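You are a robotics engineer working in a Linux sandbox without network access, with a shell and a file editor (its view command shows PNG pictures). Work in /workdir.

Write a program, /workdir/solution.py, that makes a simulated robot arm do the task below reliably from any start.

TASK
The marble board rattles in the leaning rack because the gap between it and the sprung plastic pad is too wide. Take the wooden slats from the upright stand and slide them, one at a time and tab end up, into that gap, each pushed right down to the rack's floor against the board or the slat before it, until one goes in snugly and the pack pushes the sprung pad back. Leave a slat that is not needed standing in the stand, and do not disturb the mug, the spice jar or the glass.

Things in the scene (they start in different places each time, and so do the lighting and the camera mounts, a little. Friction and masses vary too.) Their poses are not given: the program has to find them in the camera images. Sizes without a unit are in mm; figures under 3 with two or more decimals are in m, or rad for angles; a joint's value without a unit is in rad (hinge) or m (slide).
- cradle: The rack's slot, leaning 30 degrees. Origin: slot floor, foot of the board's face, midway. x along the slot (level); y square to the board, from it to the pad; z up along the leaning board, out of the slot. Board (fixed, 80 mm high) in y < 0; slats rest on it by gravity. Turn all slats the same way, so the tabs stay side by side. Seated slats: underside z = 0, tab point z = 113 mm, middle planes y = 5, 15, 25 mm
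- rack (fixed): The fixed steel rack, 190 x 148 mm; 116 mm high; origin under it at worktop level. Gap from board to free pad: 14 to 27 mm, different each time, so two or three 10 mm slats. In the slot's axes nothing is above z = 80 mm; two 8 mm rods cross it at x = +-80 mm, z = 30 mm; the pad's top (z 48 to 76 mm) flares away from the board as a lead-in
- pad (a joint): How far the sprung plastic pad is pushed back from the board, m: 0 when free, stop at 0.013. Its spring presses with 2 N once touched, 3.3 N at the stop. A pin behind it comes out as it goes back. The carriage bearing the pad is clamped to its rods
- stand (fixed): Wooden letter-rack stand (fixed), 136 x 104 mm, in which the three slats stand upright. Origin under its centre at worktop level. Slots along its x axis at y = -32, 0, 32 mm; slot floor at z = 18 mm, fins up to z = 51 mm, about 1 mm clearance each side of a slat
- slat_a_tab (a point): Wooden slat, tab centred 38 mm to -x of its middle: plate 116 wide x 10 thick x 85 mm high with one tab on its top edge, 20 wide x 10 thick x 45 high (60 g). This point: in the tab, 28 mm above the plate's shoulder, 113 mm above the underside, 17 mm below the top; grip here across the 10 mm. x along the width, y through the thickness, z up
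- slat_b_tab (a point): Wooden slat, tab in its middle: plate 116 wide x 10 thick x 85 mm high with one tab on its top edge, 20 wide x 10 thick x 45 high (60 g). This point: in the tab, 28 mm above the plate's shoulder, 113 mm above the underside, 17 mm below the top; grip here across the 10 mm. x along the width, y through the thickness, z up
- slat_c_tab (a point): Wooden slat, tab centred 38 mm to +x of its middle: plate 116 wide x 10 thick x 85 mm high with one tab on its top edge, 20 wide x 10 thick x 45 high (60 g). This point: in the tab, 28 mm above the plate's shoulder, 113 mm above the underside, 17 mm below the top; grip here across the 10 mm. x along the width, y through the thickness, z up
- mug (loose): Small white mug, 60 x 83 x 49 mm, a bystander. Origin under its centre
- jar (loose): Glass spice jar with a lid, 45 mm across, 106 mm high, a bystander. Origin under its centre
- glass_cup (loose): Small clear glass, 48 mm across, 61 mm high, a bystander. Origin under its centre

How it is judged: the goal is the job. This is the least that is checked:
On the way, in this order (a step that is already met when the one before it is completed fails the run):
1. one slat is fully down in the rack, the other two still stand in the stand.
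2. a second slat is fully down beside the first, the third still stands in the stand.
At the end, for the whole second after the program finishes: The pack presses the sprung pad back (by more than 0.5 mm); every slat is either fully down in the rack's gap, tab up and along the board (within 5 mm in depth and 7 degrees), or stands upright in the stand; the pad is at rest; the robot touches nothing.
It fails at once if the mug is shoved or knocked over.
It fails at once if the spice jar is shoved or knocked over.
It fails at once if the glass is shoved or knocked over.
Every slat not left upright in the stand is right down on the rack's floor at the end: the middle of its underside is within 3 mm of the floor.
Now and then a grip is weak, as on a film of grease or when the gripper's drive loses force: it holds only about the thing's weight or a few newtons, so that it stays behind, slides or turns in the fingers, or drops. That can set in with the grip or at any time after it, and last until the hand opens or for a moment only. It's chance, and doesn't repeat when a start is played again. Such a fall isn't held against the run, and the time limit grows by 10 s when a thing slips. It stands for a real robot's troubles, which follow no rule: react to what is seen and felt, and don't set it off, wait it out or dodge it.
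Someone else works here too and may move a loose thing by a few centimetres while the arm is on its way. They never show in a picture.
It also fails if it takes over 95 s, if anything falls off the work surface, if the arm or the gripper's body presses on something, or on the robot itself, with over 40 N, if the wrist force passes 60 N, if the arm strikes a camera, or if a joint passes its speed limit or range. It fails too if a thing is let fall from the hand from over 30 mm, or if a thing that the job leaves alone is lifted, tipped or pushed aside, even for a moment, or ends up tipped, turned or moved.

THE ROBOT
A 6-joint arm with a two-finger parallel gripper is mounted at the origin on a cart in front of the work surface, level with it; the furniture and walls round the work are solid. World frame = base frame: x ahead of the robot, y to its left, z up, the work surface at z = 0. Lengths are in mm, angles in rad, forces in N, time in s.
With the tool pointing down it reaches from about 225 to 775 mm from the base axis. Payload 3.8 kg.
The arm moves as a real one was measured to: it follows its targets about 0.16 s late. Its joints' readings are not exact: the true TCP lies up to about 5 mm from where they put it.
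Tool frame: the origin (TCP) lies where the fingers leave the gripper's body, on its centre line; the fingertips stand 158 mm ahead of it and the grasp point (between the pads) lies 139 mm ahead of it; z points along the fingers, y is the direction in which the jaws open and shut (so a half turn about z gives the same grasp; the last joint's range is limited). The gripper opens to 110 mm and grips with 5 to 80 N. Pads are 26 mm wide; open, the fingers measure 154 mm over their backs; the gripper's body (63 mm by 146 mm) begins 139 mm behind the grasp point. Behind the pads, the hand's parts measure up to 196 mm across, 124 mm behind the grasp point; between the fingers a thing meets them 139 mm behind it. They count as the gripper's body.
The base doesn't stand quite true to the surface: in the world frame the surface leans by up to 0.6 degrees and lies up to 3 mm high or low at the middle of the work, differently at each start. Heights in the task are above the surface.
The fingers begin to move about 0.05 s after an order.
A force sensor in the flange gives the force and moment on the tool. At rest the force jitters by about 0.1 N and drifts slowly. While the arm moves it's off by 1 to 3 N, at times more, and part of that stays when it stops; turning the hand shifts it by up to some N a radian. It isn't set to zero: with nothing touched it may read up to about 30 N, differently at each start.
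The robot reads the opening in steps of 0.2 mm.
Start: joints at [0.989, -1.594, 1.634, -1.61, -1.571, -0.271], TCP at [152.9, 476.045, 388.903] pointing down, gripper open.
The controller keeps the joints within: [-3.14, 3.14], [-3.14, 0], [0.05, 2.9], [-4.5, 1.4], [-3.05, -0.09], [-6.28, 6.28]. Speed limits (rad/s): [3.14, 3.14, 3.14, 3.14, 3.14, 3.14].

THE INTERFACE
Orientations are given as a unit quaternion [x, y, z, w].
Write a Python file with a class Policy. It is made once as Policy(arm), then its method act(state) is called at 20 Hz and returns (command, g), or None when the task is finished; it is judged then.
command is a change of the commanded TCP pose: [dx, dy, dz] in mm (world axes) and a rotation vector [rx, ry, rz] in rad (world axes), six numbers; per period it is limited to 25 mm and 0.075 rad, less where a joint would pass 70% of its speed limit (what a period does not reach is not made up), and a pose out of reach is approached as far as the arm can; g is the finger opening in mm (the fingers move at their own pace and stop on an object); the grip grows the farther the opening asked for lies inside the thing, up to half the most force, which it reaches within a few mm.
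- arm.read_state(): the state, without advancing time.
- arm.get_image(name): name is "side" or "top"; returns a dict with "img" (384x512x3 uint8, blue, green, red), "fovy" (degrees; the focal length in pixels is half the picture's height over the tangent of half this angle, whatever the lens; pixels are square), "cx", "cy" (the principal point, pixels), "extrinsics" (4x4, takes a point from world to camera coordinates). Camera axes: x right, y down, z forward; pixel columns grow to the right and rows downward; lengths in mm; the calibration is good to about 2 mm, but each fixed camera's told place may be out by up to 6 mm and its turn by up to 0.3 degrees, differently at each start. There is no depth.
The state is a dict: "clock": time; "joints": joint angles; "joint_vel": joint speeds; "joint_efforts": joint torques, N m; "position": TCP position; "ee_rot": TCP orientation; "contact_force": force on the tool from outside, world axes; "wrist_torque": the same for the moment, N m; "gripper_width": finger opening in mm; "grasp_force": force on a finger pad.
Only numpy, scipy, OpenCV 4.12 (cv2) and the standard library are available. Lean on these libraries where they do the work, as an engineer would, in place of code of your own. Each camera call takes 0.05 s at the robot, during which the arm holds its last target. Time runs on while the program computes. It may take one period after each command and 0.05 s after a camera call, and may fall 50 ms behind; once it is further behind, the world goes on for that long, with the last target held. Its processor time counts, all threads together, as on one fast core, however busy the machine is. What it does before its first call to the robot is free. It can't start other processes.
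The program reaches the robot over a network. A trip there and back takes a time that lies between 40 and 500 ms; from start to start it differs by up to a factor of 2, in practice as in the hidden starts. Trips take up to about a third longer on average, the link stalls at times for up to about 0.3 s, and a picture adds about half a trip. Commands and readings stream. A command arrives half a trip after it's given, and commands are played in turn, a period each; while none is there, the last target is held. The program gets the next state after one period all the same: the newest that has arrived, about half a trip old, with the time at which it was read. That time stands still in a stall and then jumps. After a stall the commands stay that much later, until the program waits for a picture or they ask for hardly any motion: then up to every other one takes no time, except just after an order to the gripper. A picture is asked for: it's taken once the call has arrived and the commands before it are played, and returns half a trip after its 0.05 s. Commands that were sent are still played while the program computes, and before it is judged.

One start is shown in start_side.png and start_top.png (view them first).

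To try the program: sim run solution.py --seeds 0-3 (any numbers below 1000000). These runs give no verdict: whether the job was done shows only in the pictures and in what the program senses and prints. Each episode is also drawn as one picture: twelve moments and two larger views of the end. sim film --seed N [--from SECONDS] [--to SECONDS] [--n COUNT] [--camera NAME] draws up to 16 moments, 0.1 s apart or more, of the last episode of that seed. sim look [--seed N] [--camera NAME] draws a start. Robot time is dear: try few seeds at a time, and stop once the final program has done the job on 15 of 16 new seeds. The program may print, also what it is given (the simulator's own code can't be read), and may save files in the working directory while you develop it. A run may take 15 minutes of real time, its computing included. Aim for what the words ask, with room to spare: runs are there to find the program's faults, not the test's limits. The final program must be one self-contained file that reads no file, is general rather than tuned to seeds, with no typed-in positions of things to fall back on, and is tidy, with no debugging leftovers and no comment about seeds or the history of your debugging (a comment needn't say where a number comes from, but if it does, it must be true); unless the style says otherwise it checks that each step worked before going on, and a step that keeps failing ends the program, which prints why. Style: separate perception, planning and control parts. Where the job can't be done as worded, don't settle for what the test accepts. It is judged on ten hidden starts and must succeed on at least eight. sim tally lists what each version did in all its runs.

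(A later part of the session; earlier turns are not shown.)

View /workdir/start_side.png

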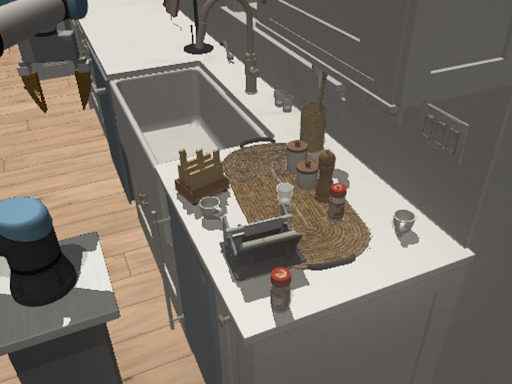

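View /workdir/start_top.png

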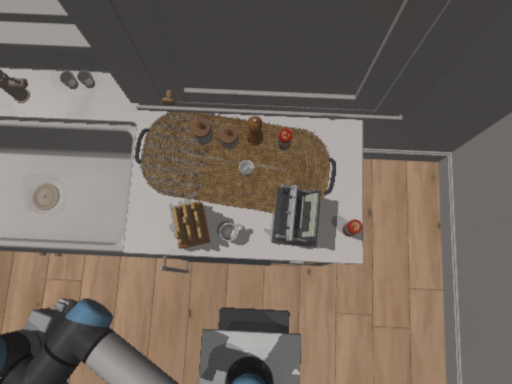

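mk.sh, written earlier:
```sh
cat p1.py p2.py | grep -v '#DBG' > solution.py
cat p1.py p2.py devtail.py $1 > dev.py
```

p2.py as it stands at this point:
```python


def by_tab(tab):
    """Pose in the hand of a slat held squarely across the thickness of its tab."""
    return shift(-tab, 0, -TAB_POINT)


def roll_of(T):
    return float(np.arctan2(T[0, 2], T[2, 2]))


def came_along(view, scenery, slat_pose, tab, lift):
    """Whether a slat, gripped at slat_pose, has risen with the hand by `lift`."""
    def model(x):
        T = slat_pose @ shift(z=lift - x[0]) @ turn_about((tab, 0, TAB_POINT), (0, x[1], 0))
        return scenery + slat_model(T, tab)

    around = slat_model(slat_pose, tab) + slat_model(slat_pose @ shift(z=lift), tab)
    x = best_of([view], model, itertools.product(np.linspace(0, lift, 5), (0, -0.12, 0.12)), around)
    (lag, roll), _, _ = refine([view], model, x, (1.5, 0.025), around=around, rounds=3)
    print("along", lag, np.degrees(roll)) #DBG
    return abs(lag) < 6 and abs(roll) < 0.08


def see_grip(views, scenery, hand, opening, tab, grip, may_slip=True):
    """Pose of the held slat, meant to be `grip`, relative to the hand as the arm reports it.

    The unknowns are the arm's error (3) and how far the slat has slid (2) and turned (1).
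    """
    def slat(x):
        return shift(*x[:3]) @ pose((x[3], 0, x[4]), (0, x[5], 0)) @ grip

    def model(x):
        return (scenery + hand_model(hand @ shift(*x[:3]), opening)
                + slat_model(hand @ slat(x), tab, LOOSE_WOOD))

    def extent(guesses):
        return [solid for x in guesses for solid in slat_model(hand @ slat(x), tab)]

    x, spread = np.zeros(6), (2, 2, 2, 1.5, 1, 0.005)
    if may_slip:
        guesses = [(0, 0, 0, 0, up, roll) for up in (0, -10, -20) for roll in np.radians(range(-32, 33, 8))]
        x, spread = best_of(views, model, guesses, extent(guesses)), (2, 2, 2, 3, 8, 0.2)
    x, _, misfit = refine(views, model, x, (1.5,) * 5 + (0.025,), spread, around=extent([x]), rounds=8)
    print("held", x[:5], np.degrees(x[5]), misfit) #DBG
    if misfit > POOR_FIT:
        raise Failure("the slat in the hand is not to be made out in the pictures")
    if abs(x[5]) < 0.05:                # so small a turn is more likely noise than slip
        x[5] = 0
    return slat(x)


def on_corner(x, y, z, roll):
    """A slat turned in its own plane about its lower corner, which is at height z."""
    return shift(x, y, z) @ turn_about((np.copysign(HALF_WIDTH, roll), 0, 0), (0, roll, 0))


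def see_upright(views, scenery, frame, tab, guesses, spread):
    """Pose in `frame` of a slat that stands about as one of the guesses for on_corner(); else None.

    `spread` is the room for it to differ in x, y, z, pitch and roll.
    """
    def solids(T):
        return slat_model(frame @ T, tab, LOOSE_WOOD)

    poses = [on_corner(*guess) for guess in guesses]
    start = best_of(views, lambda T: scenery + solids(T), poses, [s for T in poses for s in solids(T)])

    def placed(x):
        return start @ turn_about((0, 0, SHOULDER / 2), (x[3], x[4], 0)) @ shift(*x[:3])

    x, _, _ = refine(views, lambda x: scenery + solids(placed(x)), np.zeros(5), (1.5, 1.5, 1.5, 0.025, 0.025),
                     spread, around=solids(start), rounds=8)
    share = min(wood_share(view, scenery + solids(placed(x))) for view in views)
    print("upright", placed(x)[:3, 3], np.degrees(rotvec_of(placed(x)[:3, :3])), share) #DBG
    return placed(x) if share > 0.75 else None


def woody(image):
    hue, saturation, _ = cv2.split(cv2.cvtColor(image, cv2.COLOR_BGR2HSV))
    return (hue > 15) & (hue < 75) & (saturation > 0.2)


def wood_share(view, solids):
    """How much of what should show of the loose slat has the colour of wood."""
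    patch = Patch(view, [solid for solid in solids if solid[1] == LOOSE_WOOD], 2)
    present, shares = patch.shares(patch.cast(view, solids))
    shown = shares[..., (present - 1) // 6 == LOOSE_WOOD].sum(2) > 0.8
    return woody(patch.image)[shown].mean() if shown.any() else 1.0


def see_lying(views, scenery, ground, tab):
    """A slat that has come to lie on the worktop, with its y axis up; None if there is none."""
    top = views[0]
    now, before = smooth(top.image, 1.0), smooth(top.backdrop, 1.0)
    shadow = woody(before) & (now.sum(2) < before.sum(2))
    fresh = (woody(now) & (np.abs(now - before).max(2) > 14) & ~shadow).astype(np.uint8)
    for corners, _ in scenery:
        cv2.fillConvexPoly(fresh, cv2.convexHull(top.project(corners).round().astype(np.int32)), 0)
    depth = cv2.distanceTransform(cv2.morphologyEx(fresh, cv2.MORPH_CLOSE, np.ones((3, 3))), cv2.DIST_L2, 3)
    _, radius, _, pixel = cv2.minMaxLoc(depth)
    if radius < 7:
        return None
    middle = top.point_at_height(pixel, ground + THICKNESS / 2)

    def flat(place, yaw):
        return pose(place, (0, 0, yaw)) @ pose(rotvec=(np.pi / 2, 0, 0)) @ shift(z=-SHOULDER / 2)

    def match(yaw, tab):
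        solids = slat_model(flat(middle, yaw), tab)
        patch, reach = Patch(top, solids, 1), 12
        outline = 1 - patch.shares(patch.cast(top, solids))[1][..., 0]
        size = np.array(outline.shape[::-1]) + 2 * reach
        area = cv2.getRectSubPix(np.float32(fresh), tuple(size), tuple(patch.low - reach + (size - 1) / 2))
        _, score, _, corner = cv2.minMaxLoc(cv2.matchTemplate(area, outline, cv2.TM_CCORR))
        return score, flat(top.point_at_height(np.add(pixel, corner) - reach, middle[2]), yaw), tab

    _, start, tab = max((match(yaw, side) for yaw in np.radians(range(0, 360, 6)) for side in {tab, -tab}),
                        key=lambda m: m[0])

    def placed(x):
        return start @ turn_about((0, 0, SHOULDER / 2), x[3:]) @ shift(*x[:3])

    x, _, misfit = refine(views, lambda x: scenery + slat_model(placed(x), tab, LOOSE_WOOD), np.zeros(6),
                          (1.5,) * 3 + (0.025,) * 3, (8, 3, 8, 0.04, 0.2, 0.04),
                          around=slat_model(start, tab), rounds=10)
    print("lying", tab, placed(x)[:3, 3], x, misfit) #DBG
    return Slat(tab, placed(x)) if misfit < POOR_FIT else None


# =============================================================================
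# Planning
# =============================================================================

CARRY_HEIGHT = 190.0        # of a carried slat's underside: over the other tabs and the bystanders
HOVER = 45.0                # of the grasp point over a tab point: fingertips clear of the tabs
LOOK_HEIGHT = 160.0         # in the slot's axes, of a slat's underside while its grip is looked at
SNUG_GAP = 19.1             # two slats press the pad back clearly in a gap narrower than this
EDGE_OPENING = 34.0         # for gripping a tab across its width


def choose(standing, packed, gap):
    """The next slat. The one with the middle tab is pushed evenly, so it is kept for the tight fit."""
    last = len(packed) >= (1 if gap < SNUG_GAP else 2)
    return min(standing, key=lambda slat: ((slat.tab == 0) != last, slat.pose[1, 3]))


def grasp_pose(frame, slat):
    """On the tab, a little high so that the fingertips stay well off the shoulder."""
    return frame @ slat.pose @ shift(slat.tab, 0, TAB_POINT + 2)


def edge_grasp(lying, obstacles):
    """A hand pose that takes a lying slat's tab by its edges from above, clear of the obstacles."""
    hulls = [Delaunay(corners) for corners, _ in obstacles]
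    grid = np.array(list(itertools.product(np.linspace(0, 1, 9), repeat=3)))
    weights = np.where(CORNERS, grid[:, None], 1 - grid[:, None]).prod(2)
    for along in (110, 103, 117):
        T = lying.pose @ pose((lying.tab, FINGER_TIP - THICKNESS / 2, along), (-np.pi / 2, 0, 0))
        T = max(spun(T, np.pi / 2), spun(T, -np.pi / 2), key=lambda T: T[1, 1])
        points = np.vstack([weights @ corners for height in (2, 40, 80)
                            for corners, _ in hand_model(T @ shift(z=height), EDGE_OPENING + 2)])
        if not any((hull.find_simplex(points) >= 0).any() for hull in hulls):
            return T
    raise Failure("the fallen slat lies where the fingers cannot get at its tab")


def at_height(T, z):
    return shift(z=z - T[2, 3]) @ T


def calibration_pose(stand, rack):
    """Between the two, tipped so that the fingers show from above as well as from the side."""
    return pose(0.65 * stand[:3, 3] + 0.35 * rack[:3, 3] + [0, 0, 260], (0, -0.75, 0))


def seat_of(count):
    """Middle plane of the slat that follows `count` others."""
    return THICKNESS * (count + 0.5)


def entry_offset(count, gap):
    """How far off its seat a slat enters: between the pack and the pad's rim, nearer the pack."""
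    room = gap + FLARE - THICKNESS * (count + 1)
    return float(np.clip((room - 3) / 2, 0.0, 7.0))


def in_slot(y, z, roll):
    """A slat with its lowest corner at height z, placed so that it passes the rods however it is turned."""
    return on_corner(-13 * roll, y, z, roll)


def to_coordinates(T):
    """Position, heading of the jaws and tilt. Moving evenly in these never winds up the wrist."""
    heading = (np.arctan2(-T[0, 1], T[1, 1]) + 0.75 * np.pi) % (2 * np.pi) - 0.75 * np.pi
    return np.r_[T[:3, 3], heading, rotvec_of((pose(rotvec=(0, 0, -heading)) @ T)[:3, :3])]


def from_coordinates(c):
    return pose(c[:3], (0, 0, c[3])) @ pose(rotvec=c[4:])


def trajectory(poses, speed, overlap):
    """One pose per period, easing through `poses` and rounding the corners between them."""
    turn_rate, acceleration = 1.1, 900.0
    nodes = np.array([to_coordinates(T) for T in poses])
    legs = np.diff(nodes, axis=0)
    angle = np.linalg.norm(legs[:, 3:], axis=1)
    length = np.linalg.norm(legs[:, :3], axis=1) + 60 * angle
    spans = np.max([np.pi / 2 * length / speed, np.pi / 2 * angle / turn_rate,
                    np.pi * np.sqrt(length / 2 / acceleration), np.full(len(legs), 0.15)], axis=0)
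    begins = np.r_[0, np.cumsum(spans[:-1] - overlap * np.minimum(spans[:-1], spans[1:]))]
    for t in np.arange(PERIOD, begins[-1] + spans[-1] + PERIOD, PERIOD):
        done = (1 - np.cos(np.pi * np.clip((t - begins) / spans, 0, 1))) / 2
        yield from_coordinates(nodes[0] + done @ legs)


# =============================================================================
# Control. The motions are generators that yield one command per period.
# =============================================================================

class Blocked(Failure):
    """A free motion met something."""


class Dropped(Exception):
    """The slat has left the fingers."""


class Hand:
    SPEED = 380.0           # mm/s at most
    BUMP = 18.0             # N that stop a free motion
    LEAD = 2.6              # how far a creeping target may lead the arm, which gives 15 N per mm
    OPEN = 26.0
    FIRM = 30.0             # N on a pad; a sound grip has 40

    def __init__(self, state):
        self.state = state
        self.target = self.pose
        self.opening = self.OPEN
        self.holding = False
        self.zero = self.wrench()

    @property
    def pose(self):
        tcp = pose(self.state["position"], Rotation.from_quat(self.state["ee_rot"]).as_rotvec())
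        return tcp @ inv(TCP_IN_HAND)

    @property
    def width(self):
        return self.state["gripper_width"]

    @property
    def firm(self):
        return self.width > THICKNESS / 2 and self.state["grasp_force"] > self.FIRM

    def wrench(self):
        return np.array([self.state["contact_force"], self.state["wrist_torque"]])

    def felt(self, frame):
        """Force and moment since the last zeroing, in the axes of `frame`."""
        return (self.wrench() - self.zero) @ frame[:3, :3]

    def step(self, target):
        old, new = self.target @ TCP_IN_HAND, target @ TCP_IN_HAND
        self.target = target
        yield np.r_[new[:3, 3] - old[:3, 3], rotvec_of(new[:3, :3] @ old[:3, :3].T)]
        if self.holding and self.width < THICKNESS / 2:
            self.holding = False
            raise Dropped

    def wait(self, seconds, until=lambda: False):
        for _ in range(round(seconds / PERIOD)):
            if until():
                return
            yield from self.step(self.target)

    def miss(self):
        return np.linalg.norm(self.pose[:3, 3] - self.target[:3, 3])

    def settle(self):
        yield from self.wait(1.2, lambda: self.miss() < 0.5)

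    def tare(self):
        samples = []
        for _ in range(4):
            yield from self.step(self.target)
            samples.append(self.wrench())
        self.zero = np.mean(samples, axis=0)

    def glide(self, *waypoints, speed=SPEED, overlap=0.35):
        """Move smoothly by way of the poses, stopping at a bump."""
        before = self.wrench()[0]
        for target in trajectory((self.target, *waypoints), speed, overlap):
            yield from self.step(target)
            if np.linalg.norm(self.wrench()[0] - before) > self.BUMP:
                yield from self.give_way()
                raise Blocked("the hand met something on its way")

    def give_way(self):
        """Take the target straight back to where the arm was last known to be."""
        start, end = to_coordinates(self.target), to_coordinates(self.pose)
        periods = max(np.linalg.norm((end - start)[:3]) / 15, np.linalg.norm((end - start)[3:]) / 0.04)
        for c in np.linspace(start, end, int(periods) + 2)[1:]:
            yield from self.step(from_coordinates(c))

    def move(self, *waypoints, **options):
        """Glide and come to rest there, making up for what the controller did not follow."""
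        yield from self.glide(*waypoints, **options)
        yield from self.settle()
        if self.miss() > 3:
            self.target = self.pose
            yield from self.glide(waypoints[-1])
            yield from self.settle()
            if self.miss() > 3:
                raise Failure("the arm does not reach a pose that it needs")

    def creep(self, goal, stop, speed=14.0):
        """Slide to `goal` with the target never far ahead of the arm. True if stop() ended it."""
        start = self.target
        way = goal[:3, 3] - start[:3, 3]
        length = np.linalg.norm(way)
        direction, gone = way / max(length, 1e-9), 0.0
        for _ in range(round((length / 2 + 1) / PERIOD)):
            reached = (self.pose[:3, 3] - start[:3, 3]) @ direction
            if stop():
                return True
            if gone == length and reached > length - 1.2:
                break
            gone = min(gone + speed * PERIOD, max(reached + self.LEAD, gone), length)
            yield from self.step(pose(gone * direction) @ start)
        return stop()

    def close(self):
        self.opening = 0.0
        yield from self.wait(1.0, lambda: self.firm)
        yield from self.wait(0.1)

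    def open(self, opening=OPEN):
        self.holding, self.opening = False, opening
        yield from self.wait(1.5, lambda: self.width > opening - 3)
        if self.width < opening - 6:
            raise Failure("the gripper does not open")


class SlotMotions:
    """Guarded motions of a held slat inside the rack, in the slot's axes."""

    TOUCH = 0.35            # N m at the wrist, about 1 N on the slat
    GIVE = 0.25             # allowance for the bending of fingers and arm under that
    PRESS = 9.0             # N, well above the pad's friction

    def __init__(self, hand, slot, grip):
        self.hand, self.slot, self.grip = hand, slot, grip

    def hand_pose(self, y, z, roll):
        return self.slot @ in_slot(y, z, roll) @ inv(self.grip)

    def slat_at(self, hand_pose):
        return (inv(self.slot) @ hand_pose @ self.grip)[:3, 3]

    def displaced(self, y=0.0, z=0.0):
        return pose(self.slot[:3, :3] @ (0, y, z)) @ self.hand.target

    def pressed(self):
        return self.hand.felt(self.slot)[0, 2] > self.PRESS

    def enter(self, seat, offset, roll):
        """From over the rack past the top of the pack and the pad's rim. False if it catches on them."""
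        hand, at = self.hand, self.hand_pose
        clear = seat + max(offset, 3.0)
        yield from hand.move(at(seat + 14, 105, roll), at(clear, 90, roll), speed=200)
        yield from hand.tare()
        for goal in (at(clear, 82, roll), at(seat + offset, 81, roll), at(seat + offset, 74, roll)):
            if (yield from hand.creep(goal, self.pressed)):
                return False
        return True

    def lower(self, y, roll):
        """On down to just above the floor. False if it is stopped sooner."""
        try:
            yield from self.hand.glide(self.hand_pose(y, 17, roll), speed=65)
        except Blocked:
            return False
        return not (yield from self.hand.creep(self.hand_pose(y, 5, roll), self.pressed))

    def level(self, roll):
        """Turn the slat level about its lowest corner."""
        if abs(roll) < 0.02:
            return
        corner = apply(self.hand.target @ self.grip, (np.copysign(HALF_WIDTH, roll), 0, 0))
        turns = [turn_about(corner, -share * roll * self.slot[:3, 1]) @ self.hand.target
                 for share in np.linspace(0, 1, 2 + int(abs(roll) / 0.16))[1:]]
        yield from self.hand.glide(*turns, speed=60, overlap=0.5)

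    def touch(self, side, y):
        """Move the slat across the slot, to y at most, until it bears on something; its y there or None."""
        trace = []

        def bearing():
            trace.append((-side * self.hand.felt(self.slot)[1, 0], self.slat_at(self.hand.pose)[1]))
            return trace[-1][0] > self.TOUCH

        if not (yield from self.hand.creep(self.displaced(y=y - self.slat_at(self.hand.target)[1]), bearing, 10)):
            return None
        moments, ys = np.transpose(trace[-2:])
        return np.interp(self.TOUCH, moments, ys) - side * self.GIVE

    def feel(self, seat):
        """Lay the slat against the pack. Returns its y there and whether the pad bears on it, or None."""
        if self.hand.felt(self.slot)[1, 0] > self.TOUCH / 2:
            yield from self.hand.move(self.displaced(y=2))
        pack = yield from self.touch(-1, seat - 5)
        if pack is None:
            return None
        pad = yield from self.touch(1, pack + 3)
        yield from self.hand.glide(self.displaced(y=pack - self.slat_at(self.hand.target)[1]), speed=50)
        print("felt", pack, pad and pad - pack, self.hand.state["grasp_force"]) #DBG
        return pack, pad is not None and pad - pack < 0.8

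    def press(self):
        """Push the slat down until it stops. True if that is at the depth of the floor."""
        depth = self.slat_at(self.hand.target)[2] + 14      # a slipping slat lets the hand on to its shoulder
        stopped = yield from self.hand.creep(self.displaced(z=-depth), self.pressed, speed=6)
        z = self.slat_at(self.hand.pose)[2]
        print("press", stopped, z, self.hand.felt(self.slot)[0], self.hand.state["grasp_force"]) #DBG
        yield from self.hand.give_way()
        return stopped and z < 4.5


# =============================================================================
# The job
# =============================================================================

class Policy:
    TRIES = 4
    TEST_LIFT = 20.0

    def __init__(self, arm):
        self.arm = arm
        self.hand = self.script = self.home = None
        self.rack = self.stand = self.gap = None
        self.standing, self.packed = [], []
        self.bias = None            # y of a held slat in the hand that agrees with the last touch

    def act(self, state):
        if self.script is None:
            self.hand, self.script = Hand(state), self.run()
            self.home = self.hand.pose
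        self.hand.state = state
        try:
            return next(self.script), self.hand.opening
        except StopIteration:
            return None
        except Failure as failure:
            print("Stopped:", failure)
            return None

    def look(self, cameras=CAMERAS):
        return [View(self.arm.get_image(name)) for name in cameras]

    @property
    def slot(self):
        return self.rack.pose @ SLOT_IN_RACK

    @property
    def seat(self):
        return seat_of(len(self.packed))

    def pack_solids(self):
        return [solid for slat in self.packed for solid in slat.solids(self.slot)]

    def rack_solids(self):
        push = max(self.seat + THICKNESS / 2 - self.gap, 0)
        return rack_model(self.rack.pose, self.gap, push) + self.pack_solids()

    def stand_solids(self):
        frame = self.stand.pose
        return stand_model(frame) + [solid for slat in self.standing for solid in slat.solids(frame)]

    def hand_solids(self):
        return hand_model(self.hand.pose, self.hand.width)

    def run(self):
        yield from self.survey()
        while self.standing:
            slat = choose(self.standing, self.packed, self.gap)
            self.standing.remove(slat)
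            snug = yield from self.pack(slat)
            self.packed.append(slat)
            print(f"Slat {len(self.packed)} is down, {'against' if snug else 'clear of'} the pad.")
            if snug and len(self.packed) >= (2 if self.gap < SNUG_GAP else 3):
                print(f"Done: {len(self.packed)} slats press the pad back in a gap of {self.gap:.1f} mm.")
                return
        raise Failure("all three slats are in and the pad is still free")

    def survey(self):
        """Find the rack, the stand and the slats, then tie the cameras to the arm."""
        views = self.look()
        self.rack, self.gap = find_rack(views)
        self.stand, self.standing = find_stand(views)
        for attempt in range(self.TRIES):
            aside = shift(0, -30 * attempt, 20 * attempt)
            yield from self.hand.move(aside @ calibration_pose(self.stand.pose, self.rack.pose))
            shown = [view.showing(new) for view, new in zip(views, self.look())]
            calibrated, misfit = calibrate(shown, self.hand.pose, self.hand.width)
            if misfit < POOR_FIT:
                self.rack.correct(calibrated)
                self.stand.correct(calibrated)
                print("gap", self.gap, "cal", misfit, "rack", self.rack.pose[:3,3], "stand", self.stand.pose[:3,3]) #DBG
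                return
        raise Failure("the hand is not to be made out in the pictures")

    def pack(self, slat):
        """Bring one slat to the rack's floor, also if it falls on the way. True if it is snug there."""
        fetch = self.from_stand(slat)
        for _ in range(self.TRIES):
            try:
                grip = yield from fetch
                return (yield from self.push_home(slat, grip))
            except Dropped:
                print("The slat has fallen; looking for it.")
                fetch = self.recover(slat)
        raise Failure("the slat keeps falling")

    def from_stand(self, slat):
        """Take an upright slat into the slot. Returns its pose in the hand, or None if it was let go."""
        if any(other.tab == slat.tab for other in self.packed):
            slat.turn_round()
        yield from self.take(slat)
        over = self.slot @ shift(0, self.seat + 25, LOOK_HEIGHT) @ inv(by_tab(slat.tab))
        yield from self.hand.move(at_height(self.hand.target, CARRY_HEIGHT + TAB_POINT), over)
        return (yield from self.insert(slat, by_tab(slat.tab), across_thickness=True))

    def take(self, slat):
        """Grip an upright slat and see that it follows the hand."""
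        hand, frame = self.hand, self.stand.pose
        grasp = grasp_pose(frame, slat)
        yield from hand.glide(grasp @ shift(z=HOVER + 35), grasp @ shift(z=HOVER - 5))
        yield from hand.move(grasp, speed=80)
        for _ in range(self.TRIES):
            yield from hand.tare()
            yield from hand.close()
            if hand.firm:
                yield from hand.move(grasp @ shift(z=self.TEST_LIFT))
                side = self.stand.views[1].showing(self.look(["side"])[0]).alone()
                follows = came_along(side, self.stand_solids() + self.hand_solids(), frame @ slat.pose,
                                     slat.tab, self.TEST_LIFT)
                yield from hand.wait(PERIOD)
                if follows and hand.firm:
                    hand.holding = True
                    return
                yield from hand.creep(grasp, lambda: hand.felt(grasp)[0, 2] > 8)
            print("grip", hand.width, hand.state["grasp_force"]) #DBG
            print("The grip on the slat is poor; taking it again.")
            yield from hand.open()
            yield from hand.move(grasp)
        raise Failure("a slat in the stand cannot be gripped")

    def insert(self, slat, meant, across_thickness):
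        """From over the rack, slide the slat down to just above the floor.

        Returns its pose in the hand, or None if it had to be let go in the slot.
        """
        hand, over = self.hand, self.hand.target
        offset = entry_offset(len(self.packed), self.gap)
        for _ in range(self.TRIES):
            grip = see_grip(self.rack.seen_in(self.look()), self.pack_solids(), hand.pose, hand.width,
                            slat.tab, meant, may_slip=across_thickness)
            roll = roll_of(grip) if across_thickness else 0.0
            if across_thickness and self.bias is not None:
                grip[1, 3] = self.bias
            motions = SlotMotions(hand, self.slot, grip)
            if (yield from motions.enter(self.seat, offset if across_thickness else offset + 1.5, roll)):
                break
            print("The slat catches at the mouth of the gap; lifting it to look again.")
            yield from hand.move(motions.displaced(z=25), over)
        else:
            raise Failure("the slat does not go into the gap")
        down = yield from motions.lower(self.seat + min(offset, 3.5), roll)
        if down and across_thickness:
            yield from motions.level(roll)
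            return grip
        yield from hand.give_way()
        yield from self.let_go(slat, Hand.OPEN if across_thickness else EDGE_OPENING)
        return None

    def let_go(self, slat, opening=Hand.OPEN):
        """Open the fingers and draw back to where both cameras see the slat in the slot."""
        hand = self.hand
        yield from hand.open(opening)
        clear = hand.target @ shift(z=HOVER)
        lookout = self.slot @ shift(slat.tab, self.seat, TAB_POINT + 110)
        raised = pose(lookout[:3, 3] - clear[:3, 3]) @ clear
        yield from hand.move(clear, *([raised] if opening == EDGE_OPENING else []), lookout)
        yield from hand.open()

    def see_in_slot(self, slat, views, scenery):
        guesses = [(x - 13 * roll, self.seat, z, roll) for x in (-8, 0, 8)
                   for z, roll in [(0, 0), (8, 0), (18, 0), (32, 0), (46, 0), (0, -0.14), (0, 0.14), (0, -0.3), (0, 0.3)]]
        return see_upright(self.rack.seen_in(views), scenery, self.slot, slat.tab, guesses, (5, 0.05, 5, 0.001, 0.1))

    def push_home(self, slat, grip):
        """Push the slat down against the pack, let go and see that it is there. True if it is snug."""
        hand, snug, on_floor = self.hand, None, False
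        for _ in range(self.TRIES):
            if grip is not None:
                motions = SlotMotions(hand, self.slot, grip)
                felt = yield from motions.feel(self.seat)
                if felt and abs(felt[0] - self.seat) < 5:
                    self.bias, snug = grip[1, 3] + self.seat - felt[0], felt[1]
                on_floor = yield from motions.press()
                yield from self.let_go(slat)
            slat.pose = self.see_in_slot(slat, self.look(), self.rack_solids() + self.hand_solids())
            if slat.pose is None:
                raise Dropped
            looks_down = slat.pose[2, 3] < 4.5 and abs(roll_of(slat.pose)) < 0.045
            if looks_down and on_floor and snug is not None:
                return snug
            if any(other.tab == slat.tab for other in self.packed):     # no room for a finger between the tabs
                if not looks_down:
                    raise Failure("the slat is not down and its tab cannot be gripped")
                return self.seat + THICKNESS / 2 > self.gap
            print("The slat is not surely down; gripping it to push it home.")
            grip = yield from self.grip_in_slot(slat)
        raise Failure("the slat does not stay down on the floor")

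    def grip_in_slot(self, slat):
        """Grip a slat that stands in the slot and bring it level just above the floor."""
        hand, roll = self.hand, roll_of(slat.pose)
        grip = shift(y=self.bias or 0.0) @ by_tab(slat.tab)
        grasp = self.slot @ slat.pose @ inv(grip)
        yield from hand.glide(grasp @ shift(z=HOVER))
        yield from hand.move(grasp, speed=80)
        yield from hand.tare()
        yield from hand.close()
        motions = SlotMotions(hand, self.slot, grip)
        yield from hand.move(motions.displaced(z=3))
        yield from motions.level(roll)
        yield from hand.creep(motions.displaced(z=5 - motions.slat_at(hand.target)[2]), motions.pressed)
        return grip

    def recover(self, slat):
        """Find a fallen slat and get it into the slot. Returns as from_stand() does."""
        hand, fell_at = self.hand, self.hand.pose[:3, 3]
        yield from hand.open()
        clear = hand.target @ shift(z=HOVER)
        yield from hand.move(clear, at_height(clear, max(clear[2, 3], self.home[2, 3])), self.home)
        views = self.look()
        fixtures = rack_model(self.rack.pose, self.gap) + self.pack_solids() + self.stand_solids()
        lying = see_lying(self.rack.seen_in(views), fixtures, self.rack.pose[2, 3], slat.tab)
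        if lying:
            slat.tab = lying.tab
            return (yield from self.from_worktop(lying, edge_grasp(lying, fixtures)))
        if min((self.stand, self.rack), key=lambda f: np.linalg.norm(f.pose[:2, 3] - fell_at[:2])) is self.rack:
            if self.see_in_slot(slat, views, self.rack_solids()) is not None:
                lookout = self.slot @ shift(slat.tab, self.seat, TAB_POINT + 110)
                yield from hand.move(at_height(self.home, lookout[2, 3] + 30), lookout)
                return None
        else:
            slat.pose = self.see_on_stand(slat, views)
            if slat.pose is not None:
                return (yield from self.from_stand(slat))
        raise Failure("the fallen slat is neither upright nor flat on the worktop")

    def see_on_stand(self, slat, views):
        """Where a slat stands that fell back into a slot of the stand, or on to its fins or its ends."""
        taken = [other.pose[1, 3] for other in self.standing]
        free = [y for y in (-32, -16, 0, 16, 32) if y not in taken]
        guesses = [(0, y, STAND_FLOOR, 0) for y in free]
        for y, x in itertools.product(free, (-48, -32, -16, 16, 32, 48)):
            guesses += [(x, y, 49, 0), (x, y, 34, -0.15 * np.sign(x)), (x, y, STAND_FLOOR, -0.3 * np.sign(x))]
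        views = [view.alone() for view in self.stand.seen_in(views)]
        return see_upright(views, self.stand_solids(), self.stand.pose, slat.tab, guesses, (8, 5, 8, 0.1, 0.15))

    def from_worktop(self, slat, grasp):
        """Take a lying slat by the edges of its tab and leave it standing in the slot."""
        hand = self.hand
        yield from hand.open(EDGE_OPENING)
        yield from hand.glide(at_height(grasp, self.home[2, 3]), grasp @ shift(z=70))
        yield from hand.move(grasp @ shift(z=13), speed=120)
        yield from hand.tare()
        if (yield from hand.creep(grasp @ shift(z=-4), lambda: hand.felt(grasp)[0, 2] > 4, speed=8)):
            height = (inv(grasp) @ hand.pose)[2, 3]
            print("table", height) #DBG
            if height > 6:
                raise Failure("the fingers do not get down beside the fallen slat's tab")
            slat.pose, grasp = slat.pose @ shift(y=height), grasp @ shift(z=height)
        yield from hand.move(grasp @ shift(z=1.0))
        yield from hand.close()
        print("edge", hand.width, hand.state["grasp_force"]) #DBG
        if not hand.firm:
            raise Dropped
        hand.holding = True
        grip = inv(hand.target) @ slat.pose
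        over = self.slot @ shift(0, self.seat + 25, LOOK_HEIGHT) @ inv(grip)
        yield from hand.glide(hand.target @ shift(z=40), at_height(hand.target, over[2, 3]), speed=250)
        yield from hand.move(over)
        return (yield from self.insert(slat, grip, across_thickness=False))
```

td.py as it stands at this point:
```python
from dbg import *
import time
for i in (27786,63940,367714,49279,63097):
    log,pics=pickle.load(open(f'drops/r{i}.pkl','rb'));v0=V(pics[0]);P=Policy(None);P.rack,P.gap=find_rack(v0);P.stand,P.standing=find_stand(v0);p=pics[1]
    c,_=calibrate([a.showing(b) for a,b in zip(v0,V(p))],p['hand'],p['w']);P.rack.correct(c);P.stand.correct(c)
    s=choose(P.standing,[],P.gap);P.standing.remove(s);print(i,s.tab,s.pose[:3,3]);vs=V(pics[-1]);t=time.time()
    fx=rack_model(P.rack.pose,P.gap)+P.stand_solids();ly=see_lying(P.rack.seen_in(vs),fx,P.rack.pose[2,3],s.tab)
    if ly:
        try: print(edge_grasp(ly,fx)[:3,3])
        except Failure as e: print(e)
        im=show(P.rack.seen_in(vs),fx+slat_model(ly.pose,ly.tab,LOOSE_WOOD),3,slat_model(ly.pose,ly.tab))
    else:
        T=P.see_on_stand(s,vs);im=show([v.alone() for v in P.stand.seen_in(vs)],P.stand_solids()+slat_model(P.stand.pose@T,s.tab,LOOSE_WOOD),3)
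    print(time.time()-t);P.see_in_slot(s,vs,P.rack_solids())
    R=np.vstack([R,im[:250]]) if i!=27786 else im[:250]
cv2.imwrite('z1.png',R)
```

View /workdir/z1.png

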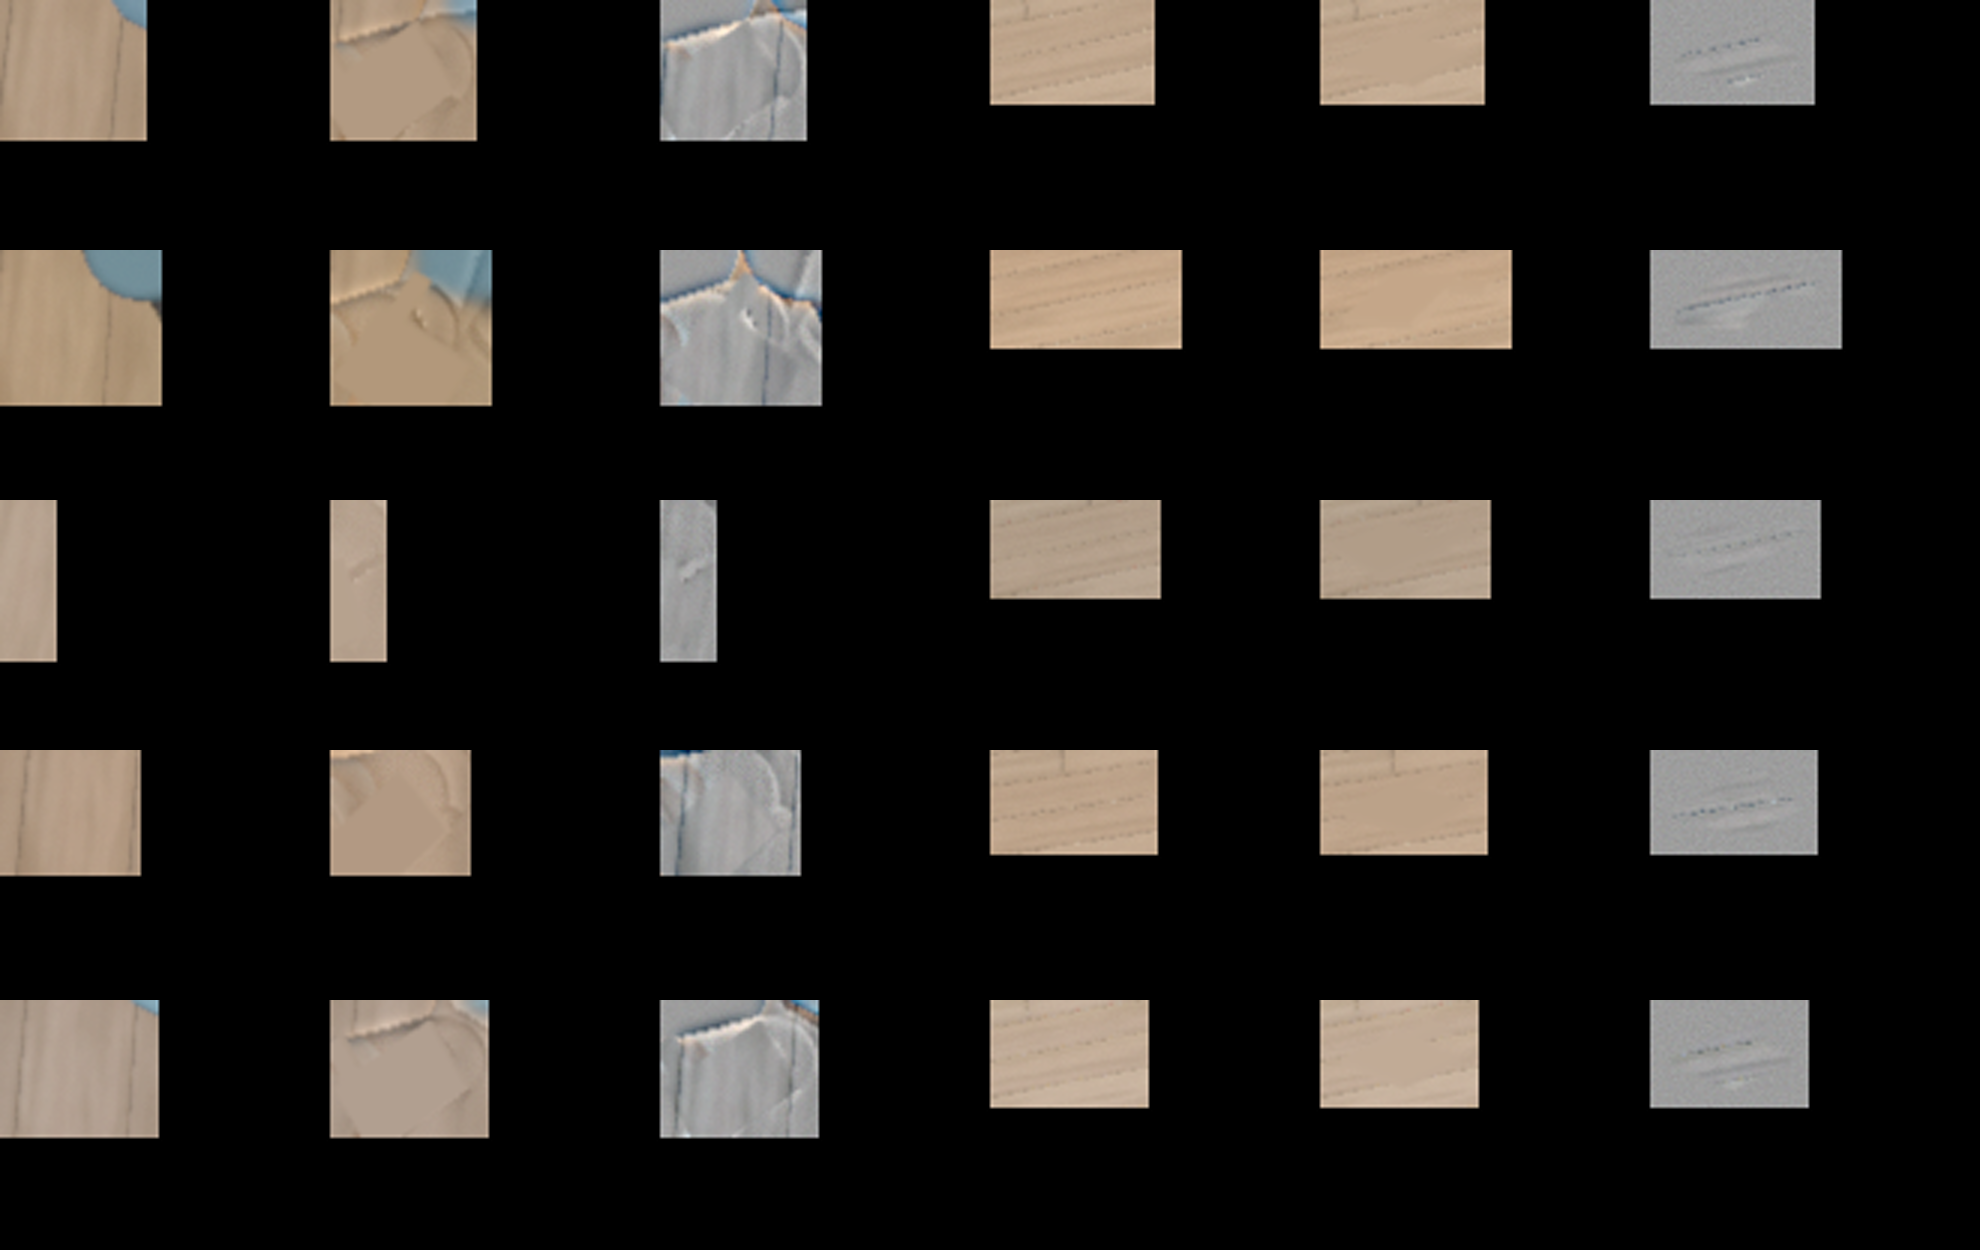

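```bash
cd /workdir; python3 - <<'E'
s=open('p2.py').read()
s=s.replace('''def see_lying(views, scenery, ground, tab):
    """A slat that has come to lie on the worktop, with its y axis up; None if there is none."""''','''def see_lying(views, scenery, near, tab):
    """A slat that lies on the worktop round the point `near`, with its y axis up; None if there is none."""''')
s=s.replace('''    for corners, _ in scenery:
        cv2.fillConvexPoly''','''    rows, columns = np.indices(fresh.shape)
    centre, edge = top.project([near, near + [0, 300, 0]])
    fresh[np.hypot(columns - centre[0], rows - centre[1]) > np.linalg.norm(edge - centre)] = 0
    for corners, _ in scenery:
        cv2.fillConvexPoly''')
s=s.replace("ground + THICKNESS / 2)","near[2] + THICKNESS / 2)").replace("fixtures, self.rack.pose[2, 3], slat.tab)","fixtures, np.r_[fell_at[:2], self.rack.pose[2, 3]], slat.tab)")
open('p2.py','w').write(s)
E
sh mk.sh; sed -i 's/fx,P.rack.pose\[2,3\],/fx,np.r_[500,100,P.rack.pose[2,3]],/' td.py; python3 td.py
```

View /workdir/z1.png

```text
27786 -38.0 [  0.75 -32.    18.  ]
upright [ -3.24 -30.69  17.68] [0.5  0.29 0.  ] 0.9984984984984985
0.5254557132720947
upright [8.56 5.   6.66] [ 0.01 -7.88  0.  ] 0.0
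63940 -38.0 [  2.23 -32.    18.  ]
upright [  1.27 -31.17  17.12] [0.43 0.56 0.  ] 1.0
0.4908485412597656
upright [8.57 5.   7.45] [ 0.   -0.13  0.  ] 0.0
367714 -38.0 [ 1.48  0.   18.  ]
upright [-33.83 -10.61  45.4 ] [ 6.07 -0.08  0.  ] 0.9074074074074074
0.41310548782348633
upright [ 3.07  4.99 -9.17] [ 0.01 -6.47  0.  ] 0.0
49279 38.0 [ -0.13 -32.    18.  ]
lying 38.0 [596.51  76.76   7.37] [-1.27  5.62  1.99  0.04  0.01 -0.01] 0.4340634047985077
the fallen slat lies where the fingers cannot get at its tab
0.4458613395690918
upright [-8.64  4.99  6.46] [ 0.   -6.06  0.  ] 0.0
63097 38.0 [-1.12  0.   18.  ]
lying 38.0 [518.77  92.46   6.33] [-4.14  7.69 -2.27  0.02  0.01  0.01] 0.3713536858558655
[607.68  17.14  19.09]
0.6901986598968506
upright [  7.66   4.99 -16.08] [ 0.01 -2.77  0.  ] 0.0
```

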